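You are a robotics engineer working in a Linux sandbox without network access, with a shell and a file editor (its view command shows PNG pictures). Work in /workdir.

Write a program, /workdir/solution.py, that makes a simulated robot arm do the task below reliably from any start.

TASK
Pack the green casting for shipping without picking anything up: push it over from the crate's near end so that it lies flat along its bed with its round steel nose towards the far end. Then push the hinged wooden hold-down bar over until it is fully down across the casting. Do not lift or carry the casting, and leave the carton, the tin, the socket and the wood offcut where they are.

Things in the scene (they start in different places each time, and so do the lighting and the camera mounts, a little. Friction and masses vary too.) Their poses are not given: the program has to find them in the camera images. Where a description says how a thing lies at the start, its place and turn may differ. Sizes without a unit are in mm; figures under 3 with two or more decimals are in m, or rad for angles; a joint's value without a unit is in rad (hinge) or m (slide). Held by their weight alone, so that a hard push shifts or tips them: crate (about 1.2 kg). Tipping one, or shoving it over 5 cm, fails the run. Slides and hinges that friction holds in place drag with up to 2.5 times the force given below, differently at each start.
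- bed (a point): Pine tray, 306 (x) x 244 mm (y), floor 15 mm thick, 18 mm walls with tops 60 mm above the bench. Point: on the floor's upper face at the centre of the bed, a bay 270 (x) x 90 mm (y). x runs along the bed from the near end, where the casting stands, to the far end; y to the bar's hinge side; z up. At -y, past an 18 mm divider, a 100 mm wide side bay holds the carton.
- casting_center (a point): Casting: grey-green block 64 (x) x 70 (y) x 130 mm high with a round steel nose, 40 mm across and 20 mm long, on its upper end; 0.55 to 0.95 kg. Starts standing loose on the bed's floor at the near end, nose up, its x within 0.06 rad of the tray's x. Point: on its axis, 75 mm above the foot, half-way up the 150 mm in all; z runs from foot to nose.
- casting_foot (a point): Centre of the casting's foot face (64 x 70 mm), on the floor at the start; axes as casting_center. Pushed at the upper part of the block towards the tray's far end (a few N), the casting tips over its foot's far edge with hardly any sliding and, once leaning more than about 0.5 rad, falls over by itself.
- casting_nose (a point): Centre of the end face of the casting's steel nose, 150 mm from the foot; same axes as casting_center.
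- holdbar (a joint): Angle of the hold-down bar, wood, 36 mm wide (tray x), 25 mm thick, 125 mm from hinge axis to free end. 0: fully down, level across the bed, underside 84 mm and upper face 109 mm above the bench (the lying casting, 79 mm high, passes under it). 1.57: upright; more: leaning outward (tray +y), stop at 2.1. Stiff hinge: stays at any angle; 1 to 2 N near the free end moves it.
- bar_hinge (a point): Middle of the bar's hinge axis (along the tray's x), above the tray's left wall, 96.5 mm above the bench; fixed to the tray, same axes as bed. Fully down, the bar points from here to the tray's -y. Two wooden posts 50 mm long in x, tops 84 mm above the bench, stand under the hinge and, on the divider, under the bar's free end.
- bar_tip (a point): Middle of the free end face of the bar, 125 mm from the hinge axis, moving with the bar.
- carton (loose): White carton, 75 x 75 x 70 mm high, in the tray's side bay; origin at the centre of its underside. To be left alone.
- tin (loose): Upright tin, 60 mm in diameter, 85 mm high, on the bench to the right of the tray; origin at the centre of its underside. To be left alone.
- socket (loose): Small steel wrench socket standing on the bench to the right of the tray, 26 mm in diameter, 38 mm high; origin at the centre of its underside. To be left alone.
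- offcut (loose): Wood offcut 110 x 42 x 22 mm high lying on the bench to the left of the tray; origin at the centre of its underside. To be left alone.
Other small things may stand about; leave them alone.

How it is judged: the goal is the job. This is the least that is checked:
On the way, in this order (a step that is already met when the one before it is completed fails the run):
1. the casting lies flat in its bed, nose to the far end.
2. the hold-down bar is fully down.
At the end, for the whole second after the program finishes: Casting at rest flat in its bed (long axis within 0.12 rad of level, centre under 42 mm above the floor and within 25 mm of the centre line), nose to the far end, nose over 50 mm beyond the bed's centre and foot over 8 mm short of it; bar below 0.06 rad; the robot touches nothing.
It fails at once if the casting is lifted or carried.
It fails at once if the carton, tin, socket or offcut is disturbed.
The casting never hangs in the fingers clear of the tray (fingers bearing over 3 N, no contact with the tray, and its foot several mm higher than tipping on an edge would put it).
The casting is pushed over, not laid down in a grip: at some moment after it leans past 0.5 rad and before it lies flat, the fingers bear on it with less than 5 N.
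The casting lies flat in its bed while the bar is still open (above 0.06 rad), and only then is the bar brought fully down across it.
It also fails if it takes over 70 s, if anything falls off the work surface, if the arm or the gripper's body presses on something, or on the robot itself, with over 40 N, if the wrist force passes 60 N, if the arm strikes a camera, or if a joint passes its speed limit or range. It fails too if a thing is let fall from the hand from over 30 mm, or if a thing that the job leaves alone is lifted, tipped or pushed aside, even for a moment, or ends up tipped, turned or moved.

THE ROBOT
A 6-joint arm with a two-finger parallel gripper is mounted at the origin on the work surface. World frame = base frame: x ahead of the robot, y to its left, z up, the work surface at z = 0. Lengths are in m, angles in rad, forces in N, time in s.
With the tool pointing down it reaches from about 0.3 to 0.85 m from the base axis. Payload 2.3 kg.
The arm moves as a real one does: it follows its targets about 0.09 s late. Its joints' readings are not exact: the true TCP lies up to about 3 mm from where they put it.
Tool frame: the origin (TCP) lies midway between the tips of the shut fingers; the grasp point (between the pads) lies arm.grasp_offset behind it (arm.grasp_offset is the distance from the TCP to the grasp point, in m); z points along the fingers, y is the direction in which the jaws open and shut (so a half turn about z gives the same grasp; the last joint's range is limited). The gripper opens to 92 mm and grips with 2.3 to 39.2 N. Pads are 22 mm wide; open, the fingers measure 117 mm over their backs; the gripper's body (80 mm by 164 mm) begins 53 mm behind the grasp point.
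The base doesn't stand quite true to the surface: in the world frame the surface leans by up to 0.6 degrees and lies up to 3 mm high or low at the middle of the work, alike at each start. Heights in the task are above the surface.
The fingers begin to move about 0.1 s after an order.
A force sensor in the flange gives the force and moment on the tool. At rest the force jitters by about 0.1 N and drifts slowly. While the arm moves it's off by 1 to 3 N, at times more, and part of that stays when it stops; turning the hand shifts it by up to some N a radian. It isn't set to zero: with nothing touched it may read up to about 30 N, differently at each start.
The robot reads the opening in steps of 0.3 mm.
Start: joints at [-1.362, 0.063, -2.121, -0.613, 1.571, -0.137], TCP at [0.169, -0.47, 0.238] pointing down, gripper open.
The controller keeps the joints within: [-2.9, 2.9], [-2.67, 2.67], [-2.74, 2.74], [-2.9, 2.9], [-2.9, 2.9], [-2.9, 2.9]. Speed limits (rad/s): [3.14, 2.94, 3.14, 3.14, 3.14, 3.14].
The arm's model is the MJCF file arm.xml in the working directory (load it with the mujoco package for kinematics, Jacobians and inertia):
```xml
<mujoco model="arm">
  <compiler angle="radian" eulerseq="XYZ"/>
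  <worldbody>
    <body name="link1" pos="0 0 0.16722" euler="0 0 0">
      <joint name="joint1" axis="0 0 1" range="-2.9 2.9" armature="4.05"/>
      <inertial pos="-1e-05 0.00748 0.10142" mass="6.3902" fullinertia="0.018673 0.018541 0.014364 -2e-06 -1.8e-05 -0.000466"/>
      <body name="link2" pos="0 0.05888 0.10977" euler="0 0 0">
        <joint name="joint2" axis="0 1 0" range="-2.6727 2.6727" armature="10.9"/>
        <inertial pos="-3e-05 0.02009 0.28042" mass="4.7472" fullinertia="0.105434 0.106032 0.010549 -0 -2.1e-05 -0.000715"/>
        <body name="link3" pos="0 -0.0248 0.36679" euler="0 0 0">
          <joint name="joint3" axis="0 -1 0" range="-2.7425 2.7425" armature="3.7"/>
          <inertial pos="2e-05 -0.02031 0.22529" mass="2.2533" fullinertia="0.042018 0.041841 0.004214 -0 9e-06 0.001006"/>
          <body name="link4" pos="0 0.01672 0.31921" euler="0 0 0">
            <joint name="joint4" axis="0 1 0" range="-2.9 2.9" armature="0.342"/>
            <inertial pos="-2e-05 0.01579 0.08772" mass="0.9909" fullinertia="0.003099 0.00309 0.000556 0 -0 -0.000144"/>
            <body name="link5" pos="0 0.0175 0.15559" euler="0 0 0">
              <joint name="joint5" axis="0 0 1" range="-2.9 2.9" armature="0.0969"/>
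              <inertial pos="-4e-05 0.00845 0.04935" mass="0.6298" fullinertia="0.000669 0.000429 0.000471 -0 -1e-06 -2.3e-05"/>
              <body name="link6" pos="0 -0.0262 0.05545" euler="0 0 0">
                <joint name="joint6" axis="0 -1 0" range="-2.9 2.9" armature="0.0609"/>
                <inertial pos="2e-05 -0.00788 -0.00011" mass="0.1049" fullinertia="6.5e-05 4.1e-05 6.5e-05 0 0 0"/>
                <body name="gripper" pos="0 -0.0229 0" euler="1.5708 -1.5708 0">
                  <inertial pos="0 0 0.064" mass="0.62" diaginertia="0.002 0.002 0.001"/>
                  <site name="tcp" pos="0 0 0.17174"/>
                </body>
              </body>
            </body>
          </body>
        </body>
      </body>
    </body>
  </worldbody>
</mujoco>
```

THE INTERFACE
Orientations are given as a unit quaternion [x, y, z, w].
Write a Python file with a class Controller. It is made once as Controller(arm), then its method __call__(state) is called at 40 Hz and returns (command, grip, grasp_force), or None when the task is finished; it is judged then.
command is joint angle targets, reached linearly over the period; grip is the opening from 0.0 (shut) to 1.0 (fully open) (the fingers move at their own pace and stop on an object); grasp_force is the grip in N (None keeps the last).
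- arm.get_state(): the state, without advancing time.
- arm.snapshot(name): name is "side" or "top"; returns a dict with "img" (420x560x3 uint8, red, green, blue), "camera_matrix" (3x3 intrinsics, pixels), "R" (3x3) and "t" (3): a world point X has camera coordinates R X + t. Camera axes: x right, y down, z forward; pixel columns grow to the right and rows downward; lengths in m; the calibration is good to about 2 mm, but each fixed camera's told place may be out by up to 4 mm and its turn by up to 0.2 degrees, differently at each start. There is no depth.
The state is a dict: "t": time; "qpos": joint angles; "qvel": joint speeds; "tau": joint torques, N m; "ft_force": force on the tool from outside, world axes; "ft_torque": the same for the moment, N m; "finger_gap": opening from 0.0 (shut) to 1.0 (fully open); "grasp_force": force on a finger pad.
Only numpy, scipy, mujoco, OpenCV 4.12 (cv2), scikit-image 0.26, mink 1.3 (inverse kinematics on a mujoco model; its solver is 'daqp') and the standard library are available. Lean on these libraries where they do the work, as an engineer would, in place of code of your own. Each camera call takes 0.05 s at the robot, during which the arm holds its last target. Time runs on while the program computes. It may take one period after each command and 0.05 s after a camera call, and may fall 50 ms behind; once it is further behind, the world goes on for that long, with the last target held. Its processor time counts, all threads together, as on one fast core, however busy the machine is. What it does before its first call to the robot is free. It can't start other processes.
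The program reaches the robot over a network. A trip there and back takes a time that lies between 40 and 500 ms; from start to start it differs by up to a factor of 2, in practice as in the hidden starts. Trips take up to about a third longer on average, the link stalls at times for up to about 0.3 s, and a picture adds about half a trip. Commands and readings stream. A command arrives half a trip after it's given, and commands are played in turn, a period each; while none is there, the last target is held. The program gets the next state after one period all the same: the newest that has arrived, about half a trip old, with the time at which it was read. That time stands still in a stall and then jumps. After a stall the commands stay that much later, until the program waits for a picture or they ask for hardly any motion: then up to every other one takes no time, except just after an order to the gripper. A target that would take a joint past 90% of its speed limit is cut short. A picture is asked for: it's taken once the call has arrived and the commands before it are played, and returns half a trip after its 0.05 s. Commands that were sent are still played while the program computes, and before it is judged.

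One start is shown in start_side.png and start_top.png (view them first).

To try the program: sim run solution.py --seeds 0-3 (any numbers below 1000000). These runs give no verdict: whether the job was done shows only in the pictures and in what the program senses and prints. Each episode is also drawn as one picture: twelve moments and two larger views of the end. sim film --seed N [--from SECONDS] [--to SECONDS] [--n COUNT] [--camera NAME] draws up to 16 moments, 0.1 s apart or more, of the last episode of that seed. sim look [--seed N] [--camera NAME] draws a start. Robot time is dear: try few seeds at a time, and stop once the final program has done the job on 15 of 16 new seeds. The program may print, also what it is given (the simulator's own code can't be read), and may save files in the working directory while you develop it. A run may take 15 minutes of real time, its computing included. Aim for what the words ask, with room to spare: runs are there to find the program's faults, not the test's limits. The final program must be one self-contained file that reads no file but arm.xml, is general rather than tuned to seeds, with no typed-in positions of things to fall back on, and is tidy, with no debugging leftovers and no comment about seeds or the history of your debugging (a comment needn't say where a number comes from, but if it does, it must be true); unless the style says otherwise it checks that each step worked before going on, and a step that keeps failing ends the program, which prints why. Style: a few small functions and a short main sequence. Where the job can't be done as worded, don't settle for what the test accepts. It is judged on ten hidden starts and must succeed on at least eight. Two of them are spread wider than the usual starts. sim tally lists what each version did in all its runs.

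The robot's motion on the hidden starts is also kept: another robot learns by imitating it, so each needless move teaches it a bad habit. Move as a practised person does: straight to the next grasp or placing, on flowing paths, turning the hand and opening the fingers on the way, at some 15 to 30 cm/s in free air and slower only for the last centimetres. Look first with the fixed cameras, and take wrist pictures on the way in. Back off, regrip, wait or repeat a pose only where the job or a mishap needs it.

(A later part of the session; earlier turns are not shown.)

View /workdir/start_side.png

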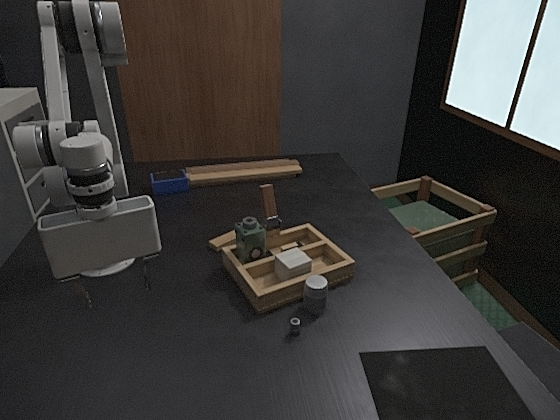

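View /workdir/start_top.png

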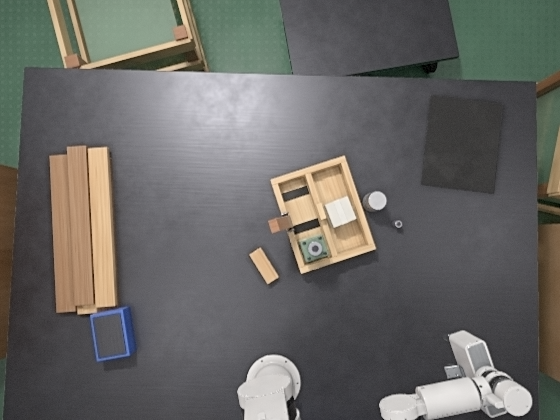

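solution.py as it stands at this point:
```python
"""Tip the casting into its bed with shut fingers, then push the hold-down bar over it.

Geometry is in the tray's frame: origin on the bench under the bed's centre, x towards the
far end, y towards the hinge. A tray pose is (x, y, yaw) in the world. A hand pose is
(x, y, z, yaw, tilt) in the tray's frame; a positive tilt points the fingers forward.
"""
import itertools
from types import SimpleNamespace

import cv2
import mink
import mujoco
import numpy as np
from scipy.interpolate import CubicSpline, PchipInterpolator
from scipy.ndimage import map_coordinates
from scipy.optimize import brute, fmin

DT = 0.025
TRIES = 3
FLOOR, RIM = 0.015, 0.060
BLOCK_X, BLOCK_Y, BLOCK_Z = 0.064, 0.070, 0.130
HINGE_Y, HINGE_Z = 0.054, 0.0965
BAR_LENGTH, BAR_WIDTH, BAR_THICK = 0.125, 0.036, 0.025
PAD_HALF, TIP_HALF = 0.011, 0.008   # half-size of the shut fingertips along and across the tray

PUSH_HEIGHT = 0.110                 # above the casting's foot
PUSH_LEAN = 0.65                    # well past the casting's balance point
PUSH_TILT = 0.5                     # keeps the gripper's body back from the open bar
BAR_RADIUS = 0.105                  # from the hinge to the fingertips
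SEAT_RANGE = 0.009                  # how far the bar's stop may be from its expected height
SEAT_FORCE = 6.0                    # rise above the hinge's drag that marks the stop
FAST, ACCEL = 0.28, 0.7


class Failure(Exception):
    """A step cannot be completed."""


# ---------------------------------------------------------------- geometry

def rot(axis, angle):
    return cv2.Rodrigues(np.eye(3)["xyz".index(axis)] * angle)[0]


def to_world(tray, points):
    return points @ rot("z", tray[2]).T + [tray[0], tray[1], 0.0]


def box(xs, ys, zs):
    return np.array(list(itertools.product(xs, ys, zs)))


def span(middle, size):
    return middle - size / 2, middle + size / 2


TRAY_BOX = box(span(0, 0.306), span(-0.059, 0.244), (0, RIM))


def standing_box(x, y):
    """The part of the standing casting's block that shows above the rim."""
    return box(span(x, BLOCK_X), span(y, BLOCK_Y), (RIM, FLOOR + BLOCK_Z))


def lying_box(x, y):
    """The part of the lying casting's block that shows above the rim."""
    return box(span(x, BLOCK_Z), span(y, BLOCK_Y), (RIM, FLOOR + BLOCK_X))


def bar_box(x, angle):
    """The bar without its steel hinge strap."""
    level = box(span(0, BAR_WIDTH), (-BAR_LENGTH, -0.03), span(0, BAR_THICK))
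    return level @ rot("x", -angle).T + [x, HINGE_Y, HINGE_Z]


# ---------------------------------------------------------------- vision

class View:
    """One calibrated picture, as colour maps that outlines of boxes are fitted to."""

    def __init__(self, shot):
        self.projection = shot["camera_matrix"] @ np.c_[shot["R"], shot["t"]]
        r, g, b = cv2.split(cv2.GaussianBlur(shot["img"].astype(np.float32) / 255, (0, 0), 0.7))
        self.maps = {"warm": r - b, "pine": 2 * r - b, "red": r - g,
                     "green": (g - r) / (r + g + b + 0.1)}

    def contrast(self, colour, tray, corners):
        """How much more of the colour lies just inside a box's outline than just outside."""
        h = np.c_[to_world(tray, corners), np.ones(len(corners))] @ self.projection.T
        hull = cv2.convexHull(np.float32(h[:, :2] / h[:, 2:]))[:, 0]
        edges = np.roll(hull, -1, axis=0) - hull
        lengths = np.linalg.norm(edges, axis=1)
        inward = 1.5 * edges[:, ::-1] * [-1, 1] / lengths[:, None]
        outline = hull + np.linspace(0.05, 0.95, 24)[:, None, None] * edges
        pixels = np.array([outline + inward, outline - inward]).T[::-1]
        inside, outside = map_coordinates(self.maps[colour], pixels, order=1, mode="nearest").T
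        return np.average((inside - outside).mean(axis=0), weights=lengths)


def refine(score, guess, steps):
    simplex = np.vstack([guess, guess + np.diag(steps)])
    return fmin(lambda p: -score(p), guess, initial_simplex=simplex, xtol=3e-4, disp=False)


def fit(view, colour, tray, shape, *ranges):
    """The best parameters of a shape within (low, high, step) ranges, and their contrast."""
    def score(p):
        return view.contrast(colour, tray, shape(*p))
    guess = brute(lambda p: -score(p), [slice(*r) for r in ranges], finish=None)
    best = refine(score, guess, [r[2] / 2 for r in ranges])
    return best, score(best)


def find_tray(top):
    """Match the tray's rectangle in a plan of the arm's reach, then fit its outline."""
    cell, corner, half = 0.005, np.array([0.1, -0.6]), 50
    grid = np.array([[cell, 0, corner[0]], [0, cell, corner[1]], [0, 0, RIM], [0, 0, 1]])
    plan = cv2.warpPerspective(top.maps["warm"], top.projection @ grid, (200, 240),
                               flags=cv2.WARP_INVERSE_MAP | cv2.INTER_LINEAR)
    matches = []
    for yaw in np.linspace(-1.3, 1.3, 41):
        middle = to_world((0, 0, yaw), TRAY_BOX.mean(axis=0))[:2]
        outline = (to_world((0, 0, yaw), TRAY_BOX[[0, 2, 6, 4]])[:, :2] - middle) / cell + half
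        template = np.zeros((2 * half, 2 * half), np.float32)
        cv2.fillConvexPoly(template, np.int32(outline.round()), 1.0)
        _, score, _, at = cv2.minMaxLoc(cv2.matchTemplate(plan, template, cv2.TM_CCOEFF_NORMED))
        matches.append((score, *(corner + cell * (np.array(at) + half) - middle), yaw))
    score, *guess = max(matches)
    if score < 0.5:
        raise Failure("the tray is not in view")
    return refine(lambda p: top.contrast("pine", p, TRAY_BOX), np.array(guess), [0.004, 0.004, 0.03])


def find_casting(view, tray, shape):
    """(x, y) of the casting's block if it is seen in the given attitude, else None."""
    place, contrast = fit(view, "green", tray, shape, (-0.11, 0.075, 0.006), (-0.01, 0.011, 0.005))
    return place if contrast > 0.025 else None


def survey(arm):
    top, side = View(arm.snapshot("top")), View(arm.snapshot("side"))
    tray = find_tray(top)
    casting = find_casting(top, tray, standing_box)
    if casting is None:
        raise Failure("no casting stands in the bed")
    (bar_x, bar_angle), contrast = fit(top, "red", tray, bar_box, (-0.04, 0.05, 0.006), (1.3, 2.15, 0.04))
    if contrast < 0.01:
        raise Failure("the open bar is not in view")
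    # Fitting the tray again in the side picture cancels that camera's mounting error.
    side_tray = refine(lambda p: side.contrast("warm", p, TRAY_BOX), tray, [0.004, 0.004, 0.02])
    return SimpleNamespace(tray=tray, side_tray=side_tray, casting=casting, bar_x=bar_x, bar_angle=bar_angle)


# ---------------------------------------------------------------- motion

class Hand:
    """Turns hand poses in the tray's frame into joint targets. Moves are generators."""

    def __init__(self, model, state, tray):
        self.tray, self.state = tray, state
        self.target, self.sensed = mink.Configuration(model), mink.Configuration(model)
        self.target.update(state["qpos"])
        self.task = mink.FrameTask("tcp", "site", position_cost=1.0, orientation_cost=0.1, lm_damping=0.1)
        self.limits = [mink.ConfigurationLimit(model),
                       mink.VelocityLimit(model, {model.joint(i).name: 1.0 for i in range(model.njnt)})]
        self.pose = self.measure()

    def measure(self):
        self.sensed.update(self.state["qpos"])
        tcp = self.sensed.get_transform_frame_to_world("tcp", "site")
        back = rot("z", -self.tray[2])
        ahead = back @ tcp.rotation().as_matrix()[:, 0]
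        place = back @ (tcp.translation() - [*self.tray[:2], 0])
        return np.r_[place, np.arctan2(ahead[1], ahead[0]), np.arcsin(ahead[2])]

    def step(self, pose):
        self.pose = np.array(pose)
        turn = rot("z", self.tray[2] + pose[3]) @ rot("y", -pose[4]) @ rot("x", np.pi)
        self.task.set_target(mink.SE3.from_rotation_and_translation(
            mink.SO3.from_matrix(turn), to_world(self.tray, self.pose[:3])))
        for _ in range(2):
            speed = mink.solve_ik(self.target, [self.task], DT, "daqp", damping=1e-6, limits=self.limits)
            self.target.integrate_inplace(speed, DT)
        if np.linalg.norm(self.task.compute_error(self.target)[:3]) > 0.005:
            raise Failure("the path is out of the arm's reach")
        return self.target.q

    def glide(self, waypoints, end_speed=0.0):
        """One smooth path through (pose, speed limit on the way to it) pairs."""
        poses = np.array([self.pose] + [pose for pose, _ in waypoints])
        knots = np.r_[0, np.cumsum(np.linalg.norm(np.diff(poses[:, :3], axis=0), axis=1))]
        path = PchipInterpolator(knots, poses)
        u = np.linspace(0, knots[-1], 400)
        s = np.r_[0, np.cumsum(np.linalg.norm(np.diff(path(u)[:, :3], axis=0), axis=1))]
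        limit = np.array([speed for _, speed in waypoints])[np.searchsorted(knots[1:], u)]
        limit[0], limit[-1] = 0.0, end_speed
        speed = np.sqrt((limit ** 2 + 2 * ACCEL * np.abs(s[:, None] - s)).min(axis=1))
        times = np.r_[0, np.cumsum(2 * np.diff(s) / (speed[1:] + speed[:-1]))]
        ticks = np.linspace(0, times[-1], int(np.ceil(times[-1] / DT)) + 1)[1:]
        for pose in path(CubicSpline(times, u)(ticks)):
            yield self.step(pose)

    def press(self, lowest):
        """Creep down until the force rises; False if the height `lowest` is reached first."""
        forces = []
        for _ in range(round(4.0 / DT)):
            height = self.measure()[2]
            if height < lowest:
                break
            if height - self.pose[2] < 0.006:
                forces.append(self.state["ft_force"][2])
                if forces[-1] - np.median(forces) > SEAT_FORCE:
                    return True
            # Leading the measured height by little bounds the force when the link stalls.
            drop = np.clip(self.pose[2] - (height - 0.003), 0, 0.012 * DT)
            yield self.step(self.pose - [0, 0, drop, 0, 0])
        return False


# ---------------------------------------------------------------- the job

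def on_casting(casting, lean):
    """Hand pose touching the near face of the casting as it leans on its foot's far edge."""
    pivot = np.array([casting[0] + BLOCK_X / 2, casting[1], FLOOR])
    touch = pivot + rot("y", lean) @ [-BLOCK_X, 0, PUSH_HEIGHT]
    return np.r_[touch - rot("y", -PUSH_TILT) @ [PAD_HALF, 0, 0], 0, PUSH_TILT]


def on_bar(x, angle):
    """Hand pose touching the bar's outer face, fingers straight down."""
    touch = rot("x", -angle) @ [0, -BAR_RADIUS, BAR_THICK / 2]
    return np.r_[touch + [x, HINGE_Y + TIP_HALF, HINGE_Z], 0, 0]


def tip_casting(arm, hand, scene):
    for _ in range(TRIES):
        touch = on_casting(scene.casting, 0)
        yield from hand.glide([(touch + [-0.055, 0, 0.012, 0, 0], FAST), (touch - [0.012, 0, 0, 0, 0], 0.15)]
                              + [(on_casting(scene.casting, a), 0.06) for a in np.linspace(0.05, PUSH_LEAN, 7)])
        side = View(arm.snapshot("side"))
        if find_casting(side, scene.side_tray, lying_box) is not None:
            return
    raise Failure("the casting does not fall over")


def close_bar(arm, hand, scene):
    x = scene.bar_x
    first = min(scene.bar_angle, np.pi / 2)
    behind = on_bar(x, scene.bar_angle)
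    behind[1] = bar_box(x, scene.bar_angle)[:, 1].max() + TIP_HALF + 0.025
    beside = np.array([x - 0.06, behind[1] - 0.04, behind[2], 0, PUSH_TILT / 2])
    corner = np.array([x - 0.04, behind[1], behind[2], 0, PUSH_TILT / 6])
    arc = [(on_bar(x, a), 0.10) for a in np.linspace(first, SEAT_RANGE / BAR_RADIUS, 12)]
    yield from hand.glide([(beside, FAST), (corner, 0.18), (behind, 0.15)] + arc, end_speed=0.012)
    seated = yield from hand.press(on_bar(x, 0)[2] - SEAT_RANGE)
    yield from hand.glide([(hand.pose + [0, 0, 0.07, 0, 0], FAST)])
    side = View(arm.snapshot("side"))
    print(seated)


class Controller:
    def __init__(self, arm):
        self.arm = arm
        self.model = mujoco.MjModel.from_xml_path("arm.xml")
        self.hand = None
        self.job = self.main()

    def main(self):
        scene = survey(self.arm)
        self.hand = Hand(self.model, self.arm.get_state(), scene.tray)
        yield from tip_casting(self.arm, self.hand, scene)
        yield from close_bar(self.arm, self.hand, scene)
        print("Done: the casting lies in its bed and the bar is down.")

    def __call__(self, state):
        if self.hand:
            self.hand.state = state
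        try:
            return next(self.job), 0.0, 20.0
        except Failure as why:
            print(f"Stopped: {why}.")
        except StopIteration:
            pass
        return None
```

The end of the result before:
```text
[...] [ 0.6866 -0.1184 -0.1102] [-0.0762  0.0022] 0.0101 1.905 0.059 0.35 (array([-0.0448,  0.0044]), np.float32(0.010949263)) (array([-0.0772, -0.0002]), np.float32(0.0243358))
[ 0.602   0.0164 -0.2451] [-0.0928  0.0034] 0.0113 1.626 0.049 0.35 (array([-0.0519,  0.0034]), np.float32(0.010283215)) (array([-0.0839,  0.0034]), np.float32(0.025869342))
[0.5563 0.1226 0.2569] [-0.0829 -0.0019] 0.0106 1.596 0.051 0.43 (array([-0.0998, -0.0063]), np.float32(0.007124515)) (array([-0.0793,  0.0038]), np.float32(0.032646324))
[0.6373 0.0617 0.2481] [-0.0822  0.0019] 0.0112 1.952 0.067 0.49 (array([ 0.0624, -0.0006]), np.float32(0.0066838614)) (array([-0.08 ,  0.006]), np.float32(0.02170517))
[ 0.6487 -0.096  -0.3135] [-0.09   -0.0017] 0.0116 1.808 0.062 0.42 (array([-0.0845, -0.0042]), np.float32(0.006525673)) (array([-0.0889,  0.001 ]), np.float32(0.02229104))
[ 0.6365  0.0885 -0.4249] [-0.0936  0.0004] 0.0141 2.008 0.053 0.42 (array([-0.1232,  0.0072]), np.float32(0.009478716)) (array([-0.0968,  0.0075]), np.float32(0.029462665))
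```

```bash
cd /workdir; cat > /tmp/k.py <<'E'
import sys,time;sys.path.insert(0,'/workdir')
import solution as S
from solution import *
import pickle,glob
np.set_printoptions(precision=2,suppress=True,linewidth=200)
try:
    import matplotlib; matplotlib.use('Agg'); import matplotlib.pyplot as plt
except Exception as e: print(e)
class A:
    def __init__(s,d):s.d=d;s.q=np.array([-1.362, 0.063, -2.121, -0.613, 1.571, -0.137])
    def snapshot(s,n):return s.d[n]
    def get_state(s):return dict(qpos=s.q,ft_force=np.zeros(3),t=0)
fc=S.find_casting
S.find_casting=lambda v,t,sh: (np.array([0.,0]) if sh is lying_box else fc(v,t,sh))
fig,ax=plt.subplots(2,2,figsize=(14,10))
for f in sorted(glob.glob('data/s_*'))[::2]:
    a=A(pickle.load(open(f,'rb')));c=Controller(a);Q=[];P=[];T=[]
    while True:
        t=time.process_time();r=c(a.get_state());T.append(time.process_time()-t)
        if r is None:break
        a.q=r[0].copy();Q.append(a.q);P.append(c.hand.pose)
    Q=np.array(Q);P=np.array(P);print(len(Q)*DT,abs(np.diff(Q,axis=0)).max(0)/DT,abs(np.diff(Q,2,axis=0)).max(0)/DT**2,np.median(T)*1e3,np.sort(T)[-4:])
    ax[0,0].plot(P[:,0],P[:,1],'.-');ax[0,1].plot(P[:,0],P[:,2],'.-');ax[1,0].plot(P[:,1],P[:,2],'.-');ax[1,1].plot(np.linalg.norm(np.diff(P[:,:3],axis=0),axis=1)/DT)
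ax[0,0].axis([-.3,.1,-.2,.2]);ax[0,1].axis([-.25,.05,.05,.3]);ax[1,0].axis([-.1,.2,.05,.3]);plt.tight_layout();plt.savefig('/tmp/k.png')
E
python /tmp/k.py
```

```text
No module named 'matplotlib'
Traceback (most recent call last):
  File "/tmp/k.py", line 15, in <module>
    fig,ax=plt.subplots(2,2,figsize=(14,10))
           ^^^
NameError: name 'plt' is not defined
```

```bash
cd /workdir; cat > /tmp/pl.py <<'E'
import cv2,numpy as np
C=[(200,0,0),(0,150,0),(0,0,220),(0,150,200),(180,0,180),(120,120,0),(0,0,0)]
def plot(series,lim=None,W=700,H=450,title=''):
    im=np.full((H,W,3),255,np.uint8)
    if lim is None:
        X=np.concatenate([s[0] for s in series]);Y=np.concatenate([s[1] for s in series]);lim=[X.min(),X.max(),Y.min(),Y.max()]
    f=lambda x,y:np.c_[(np.array(x)-lim[0])/(lim[1]-lim[0])*(W-60)+50,(H-25)-(np.array(y)-lim[2])/(lim[3]-lim[2])*(H-40)].astype(np.int32)
    for a in np.linspace(0,1,6):
        x=lim[0]+a*(lim[1]-lim[0]);y=lim[2]+a*(lim[3]-lim[2]);p=f([x],[y])[0]
        cv2.line(im,(p[0],0),(p[0],H),(220,)*3);cv2.line(im,(0,p[1]),(W,p[1]),(220,)*3)
        cv2.putText(im,f'{x:.3g}',(p[0]-20,H-5),0,.4,(0,0,0));cv2.putText(im,f'{y:.3g}',(0,p[1]),0,.4,(0,0,0))
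    for i,(x,y) in enumerate(series): cv2.polylines(im,[f(x,y)],False,C[i%7],1,cv2.LINE_AA)
    cv2.putText(im,title,(60,15),0,.5,(0,0,0))
    return im
E
python - <<'E'
s=open('/tmp/k.py').read()
s=s.replace("fig,ax=plt.subplots(2,2,figsize=(14,10))","from pl import plot;PP=[]")
s=s[:s.index("    ax[0,0].plot")]+'''    PP.append(P)
sp=lambda P:np.linalg.norm(np.diff(P[:,:3],axis=0),axis=1)/DT
cv2.imwrite('/tmp/k.png',np.vstack([np.hstack([plot([(P[:,0],P[:,1]) for P in PP],[-.4,.1,-.15,.17],title='xy'),plot([(P[:,0],P[:,2]) for P in PP],[-.35,.05,.05,.3],title='xz')]),np.hstack([plot([(P[:,1],P[:,2]) for P in PP],[-.15,.25,.05,.3],title='yz'),plot([(np.arange(len(P)-1)*DT,sp(P)) for P in PP],title='speed')])]))
'''
open('/tmp/k.py','w').write(s)
E
python /tmp/k.py
```

View /tmp/k.png

```text
No module named 'matplotlib'
Stopped: the path is out of the arm's reach.
1.175 [0.43 0.89 1.07 1.41 0.45 1.27] [ 2.79  7.2  24.71 54.12  3.25  3.22] 0.5856450000000235 [0.   0.   0.   0.27]
Stopped: the path is out of the arm's reach.
1.375 [0.88 0.51 0.84 0.88 0.15 0.39] [ 1.77  6.88 12.26 30.12  1.87  1.3 ] 0.587114499999819 [0.   0.   0.   0.24]
False
Done: the casting lies in its bed and the bar is down.
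10.075000000000001 [1.   1.71 1.21 2.   0.38 0.63] [ 3.36 14.76 18.82 26.67  6.96  3.76] 0.5881480000000661 [0.   0.   0.01 0.23]
Stopped: the path is out of the arm's reach.
1.35 [0.78 0.57 0.91 0.87 0.16 0.44] [ 2.43 10.79 18.8  46.47  2.75  1.28] 0.6238600000001426 [0.   0.   0.   0.26]
Stopped: the path is out of the arm's reach.
1.2000000000000002 [0.21 1.3  0.99 1.65 0.33 0.82] [ 2.03  2.18 20.94 38.49  2.02  2.07] 0.8541049999997163 [0.   0.   0.   0.28]
Stopped: the path is out of the arm's reach.
1.375 [0.9  0.55 0.84 0.71 0.14 0.41] [ 2.28  7.67 17.54 41.    2.43  1.52] 0.651404500000119 [0.   0.   0.   0.26]
```

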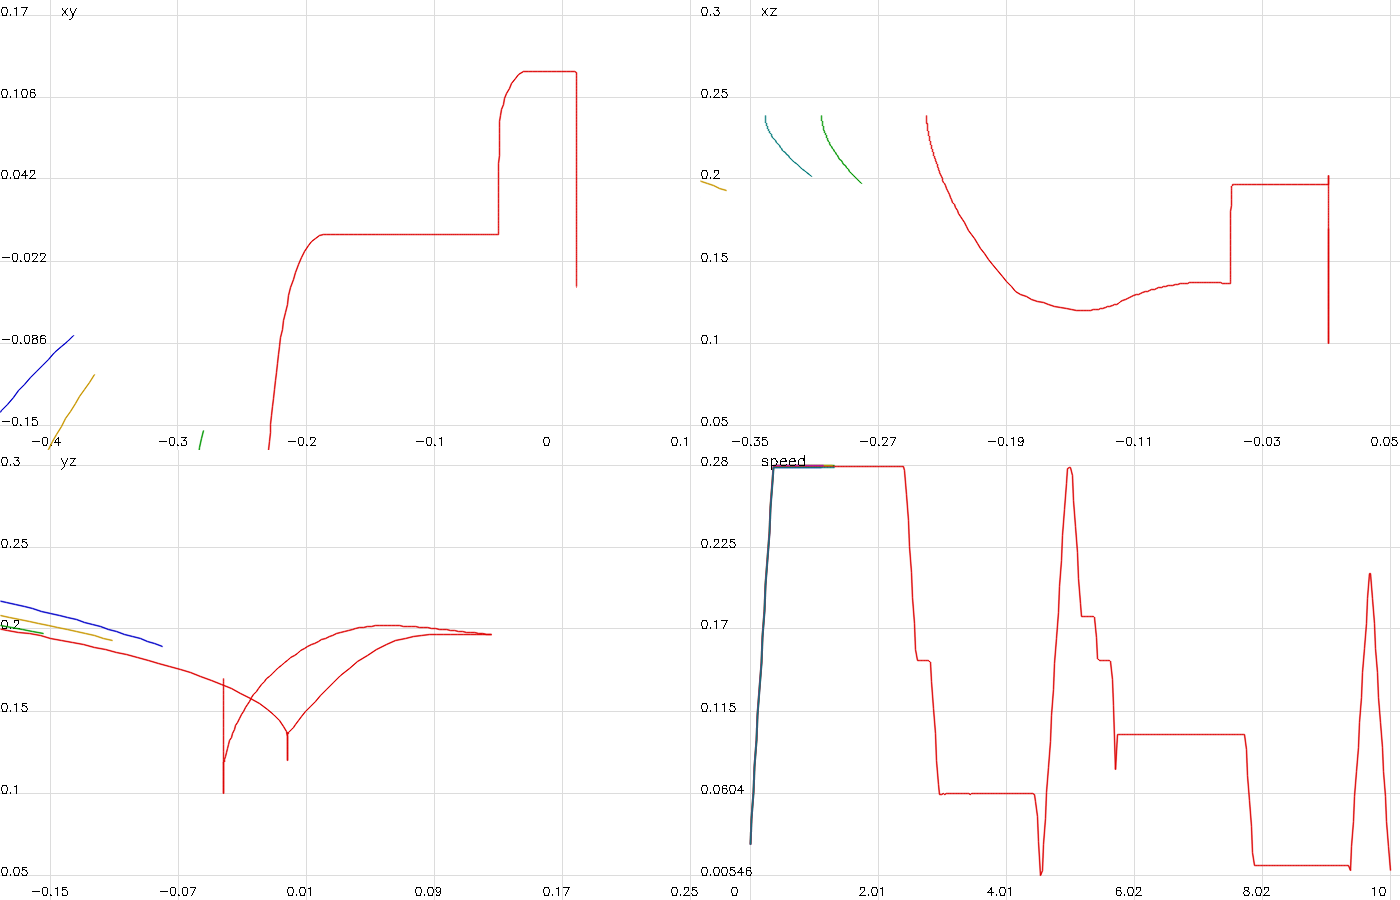

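```bash
cd /workdir; python - <<'E'
s=open('solution.py').read()
s=s.replace("import CubicSpline, PchipInterpolator","import BSpline, CubicSpline")
a=s.index("    def glide");b=s.index("    def press")
s=s[:a]+'''    def glide(self, waypoints, end_speed=0.0):
        """One smooth path that rounds the corners of a list of (pose, speed limit near it)."""
        poses = np.array([self.pose] + [pose for pose, _ in waypoints])
        limits = np.array([FAST] + [speed for _, speed in waypoints])
        k = min(2, len(waypoints))
        knots = np.r_[[0] * k, np.linspace(0, 1, len(poses) - k + 1), [1] * k]
        path, u = BSpline(knots, poses, k), np.linspace(0, 1, 500)
        s = np.r_[0, np.cumsum(np.linalg.norm(np.diff(path(u)[:, :3], axis=0), axis=1))]
        bend = np.linalg.norm(CubicSpline(s, path(u)[:, :3])(s, 2), axis=1)
        limit = np.minimum(BSpline(knots, limits, k)(u), np.sqrt(ACCEL / (bend + 1e-6)))
        limit[0], limit[-1] = 0.0, end_speed
        speed = np.sqrt((limit ** 2 + 2 * ACCEL * np.abs(s[:, None] - s)).min(axis=1))
        times = np.r_[0, np.cumsum(2 * np.diff(s) / (speed[1:] + speed[:-1]))]
        ticks = np.linspace(0, times[-1], int(np.ceil(times[-1] / DT)) + 1)[1:]
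        for pose in path(CubicSpline(times, u)(ticks)):
            yield self.step(pose)

'''+s[b:]
s=s.replace("PUSH_TILT = 0.5                     # keeps","PUSH_TILT = 0.4                     # at full lean; keeps")
a=s.index("def on_casting");b=s.index("class Controller")
s=s[:a]+'''def on_casting(casting, lean):
    """Hand pose touching the near face of the casting as it leans on its foot's far edge."""
    pivot = np.array([casting[0] + BLOCK_X / 2, casting[1], FLOOR])
    touch = pivot + rot("y", lean) @ [-BLOCK_X, 0, PUSH_HEIGHT]
    tilt = PUSH_TILT * lean / PUSH_LEAN
    return np.r_[touch - rot("y", -tilt) @ [PAD_HALF, 0, 0], 0, tilt]


def on_bar(x, angle):
    """Hand pose, fingers down, touching the bar's outer face or its overhanging end."""
    touch = rot("x", -angle) @ [0, -BAR_RADIUS, BAR_THICK / 2]
    overhang = max(0.0, -np.cos(angle)) * (BAR_LENGTH - BAR_RADIUS)
    return np.r_[touch + [x, HINGE_Y + TIP_HALF + overhang, HINGE_Z], 0, 0]


def casting_path(hand, scene):
    """Come down behind the casting, clear of the robot's base, and follow it as it tips."""
    touch = on_casting(scene.casting, 0)
    behind = touch + [-0.035, 0, 0.02, 0, 0]
    midway = (hand.pose + behind) / 2
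    outward = rot("z", -scene.tray[2])[:, :2] @ to_world(scene.tray, midway[:3])[:2]
    midway[:3] += outward * max(0.0, BASE_CLEARANCE / np.linalg.norm(outward) - 1)
    arc = [(on_casting(scene.casting, lean), 0.07) for lean in np.linspace(0, PUSH_LEAN, 8)]
    return [(midway, FAST), (behind, FAST), (touch - [0.012, 0, 0, 0, 0], 0.07)] + arc


def bar_path(scene):
    """Swing round the open bar's near side and follow it down to just above its stop."""
    behind = on_bar(scene.bar_x, scene.bar_angle) + [0, 0.035, 0, 0, 0]
    beside = behind + [-0.065, 0, 0, 0, PUSH_TILT / 3]
    angles = np.linspace(scene.bar_angle, SEAT_RANGE / BAR_RADIUS, 14)
    return [(beside, FAST), (behind, 0.15)] + [(on_bar(scene.bar_x, a), 0.12) for a in angles]


def tip_casting(arm, hand, scene):
    yield from hand.glide(casting_path(hand, scene))
    side = View(arm.snapshot("side"))


def close_bar(arm, hand, scene):
    yield from hand.glide(bar_path(scene), end_speed=0.012)
    seated = yield from hand.press(on_bar(scene.bar_x, 0)[2] - SEAT_RANGE)
    yield from hand.glide([(hand.pose + [0, 0, 0.07, 0, 0], FAST)])
    side = View(arm.snapshot("side"))
    print(seated)


'''+s[b:]
s=s.replace("FAST, ACCEL =","BASE_CLEARANCE = 0.43               # nearer than this to the base, the elbow folds up tight\nFAST, ACCEL =")
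open('solution.py','w').write(s)
E
cat > /tmp/k.py <<'E'
import sys,time;sys.path.insert(0,'/workdir')
import solution as S
from solution import *
from pl import plot
np.set_printoptions(precision=2,suppress=True,linewidth=200)
m=mujoco.MjModel.from_xml_path('arm.xml')
def surf(b,n=9):
    lo,hi=b.min(0),b.max(0);return box(*[np.linspace(l,h,n) for l,h in zip(lo,hi)])
def dist(pts,pose):
    R=rot('z',pose[3])@rot('y',-pose[4]);l=(pts-pose[:3])@R
    d=lambda c,h:np.linalg.norm(np.maximum(abs(l-c)-h,0),axis=1).min()*1e3
    return d([0,0,.033],[.011,.008,.033]),d([0,0,.1145],[.04,.082,.05])
PP=[]
for tray,cx,ang in [((.54,.01,.4),-.09,2.05),((.5,0,0),-.1,1.6),((.5,-.15,-.6),-.1,1.6),((.5,.15,.6),-.095,1.8),((.52,.15,-.6),-.095,1.8),((.52,-.2,.6),-.095,1.8),((.72,.15,-.6),-.07,2.1),((.72,-.2,.6),-.07,1.55),((.63,-.05,-.2),-.085,1.85)]:
    sc=SimpleNamespace(tray=np.array(tray),casting=np.array([cx,0]),bar_x=.011,bar_angle=ang)
    q0=np.array([-1.362, 0.063, -2.121, -0.613, 1.571, -0.137]);h=Hand(m,dict(qpos=q0),sc.tray);Q=[q0];P=[h.pose]
    try:
        for q in h.glide(casting_path(h,sc)):Q.append(q);P.append(h.pose)
        n=len(P)
        for q in h.glide(bar_path(sc),.012):Q.append(q);P.append(h.pose)
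    except Failure as e: print(e)
    Q=np.array(Q);P=np.array(P);PP.append(P)
    B=surf(box(span(0,.036),(-.125,0),span(0,.025)),13)@rot('x',-ang).T+[.011,HINGE_Y,HINGE_Z]
    C=np.vstack([surf(standing_box(cx,0)),surf(box(span(cx,.04),span(0,.04),(.145,.165)))])
    k=n+np.argmax(P[n:,0]>.003)
    print(tray,len(Q)*DT,'v',abs(np.diff(Q,axis=0)).max(0)/DT,'a',abs(np.diff(Q,2,axis=0)).max(0)/DT**2,'q3',Q[:,2].min().round(2),Q[:,2].max().round(2),'bar',np.min([dist(B,p) for p in P[:k]],0),'cast',np.min([dist(C,p) for p in P[:np.argmax(P[:,1]>-.004)]],0))
sp=lambda P:np.linalg.norm(np.diff(P[:,:3],axis=0),axis=1)/DT
cv2.imwrite('/tmp/k.png',np.vstack([np.hstack([plot([(P[:,0],P[:,1]) for P in PP],[-.5,.1,-.2,.19],title='xy'),plot([(P[:,0],P[:,2]) for P in PP],[-.35,.05,.05,.3],title='xz')]),np.hstack([plot([(P[:,1],P[:,2]) for P in PP],[-.15,.25,.05,.3],title='yz'),plot([(np.arange(len(P)-1)*DT,sp(P)) for P in PP[-3:]],title='speed')])]))
E
python /tmp/k.py
```

View /tmp/k.png

```text
(0.54, 0.01, 0.4) 7.025 v [0.71 0.81 0.81 1.43 0.4  0.65] a [2.32 4.46 4.34 6.59 1.95 2.24] q3 -2.58 -2.05 bar [28.71 29.19] cast [32.69 42.79]
(0.5, 0, 0) 6.550000000000001 v [0.78 1.27 1.13 2.   0.22 0.6 ] a [ 2.84  6.59 15.61 35.76  0.93  1.97] q3 -2.74 -2.12 bar [30.95 33.13] cast [27.63 40.19]
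(0.5, -0.15, -0.6) 6.4 v [0.71 0.97 1.19 2.   0.19 0.41] a [ 2.58  5.33 10.41 23.35  0.87  1.91] q3 -2.67 -1.96 bar [30.95 33.13] cast [15.43 39.93]
(0.5, 0.15, 0.6) 7.050000000000001 v [0.75 1.1  0.83 1.83 0.41 0.66] a [2.35 5.07 4.37 7.26 1.74 2.24] q3 -2.67 -2.11 bar [30.09 30.  ] cast [31.05 41.19]
(0.52, 0.15, -0.6) 7.775 v [0.73 0.42 1.14 1.48 0.47 0.51] a [1.91 3.18 3.78 5.25 2.65 1.47] q3 -2.55 -1.69 bar [30.09 30.  ] cast [ 3.65 39.16]
(0.52, -0.2, 0.6) 5.9 v [0.62 0.88 0.59 0.83 0.56 1.27] a [3.1  3.7  3.03 3.1  3.21 6.29] q3 -2.46 -1.95 bar [30.09 30.  ] cast [79.73 78.66]
(0.72, 0.15, -0.6) 8.375 v [0.69 0.56 1.59 1.38 0.37 0.48] a [ 1.32  4.67 10.34  6.8   2.35  1.12] q3 -2.44 -0.53 bar [21.8  15.56] cast [26.27 39.23]
Traceback (most recent call last):
  File "/tmp/k.py", line 26, in <module>
    print(tray,len(Q)*DT,'v',abs(np.diff(Q,axis=0)).max(0)/DT,'a',abs(np.diff(Q,2,axis=0)).max(0)/DT**2,'q3',Q[:,2].min().round(2),Q[:,2].max().round(2),'bar',np.min([dist(B,p) for p in P[:k]],0),'cast',np.min([dist(C,p) for p in P[:np.argmax(P[:,1]>-.004)]],0))
                                                                                                                                                                                                           ~~~~~~^^^^^^^^^^^^^^^^^^^^^^^^^^^^^^^^^^^^^^^^^^^^^^^^^^^^
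ValueError: zero-size array to reduction operation minimum which has no identity
```

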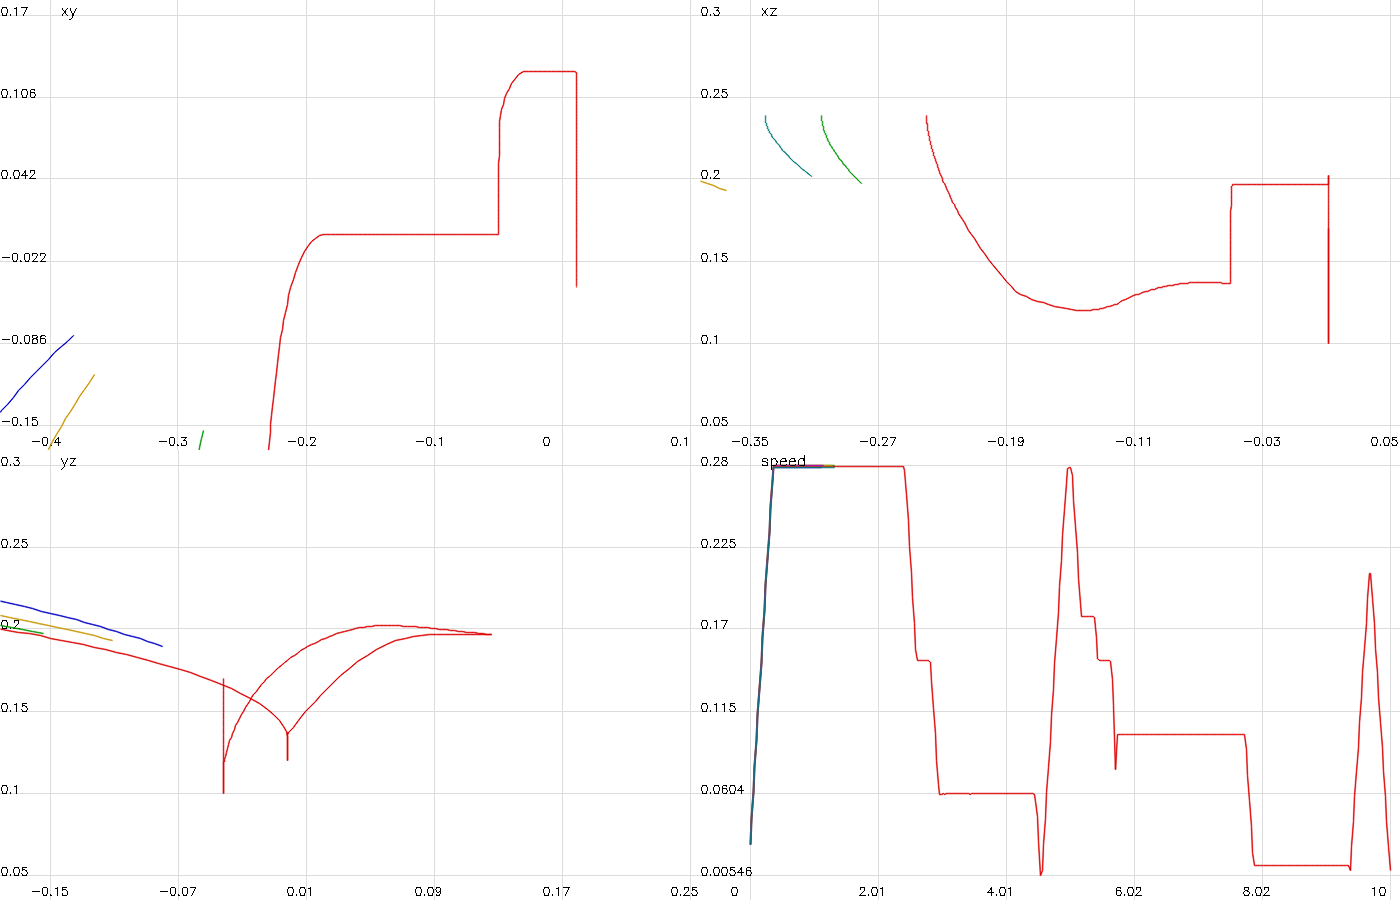

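```bash
cd /workdir; sed -i 's/behind = touch + \[-0.035, 0, 0.02, 0, 0\]/behind = touch + [-0.045, 0, 0.035, 0, 0]/' solution.py
sed -i 's/P\[:np.argmax(P\[:,1\]>-.004)\]/P[:np.argmax(np.hypot(P[:,1],P[:,0]-cx+.043)<.022)]/' /tmp/k.py; python /tmp/k.py
```

View /tmp/k.png

```text
(0.54, 0.01, 0.4) 7.050000000000001 v [0.71 0.81 0.81 1.43 0.4  0.65] a [2.43 4.46 4.34 6.6  1.95 2.24] q3 -2.58 -2.05 bar [28.71 29.19] cast [23.63 37.58]
(0.5, 0, 0) 6.6000000000000005 v [0.79 1.27 1.13 2.   0.22 0.6 ] a [ 3.01  6.23 15.61 35.76  0.93  1.97] q3 -2.74 -2.12 bar [30.95 33.13] cast [22.97 36.82]
(0.5, -0.15, -0.6) 6.4750000000000005 v [0.72 0.97 1.19 2.   0.19 0.41] a [ 2.7   5.31 10.41 23.35  0.87  1.91] q3 -2.67 -1.96 bar [30.95 33.13] cast [22.84 36.67]
(0.5, 0.15, 0.6) 7.075 v [0.77 1.1  0.83 1.83 0.41 0.66] a [2.59 5.08 4.37 7.27 1.75 2.24] q3 -2.66 -2.11 bar [30.09 30.  ] cast [23.13 37.01]
(0.52, 0.15, -0.6) 7.8500000000000005 v [0.73 0.46 1.14 1.48 0.47 0.52] a [2.03 3.18 3.78 5.25 2.65 1.47] q3 -2.54 -1.69 bar [30.09 30.  ] cast [17.55 37.1 ]
(0.52, -0.2, 0.6) 5.925000000000001 v [0.62 0.88 0.59 0.83 0.56 1.36] a [3.1  3.7  3.03 3.1  3.21 6.16] q3 -2.46 -1.95 bar [30.09 30.  ] cast [23.75 37.71]
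(0.72, 0.15, -0.6) 8.450000000000001 v [0.69 0.56 1.59 1.38 0.37 0.48] a [ 1.31  4.67 10.34  6.8   2.34  1.12] q3 -2.44 -0.53 bar [21.8  15.56] cast [23.11 36.98]
(0.72, -0.2, 0.6) 6.3500000000000005 v [0.55 0.71 0.8  0.74 0.6  0.67] a [1.94 2.73 4.1  3.11 2.88 2.86] q3 -2.14 -1.15 bar [20.52 13.77] cast [22.98 36.84]
(0.63, -0.05, -0.2) 7.050000000000001 v [0.67 0.52 0.89 1.6  0.1  0.45] a [2.07 3.65 5.4  5.9  0.59 1.49] q3 -2.44 -1.61 bar [27.62 24.98] cast [23.67 37.62]
```

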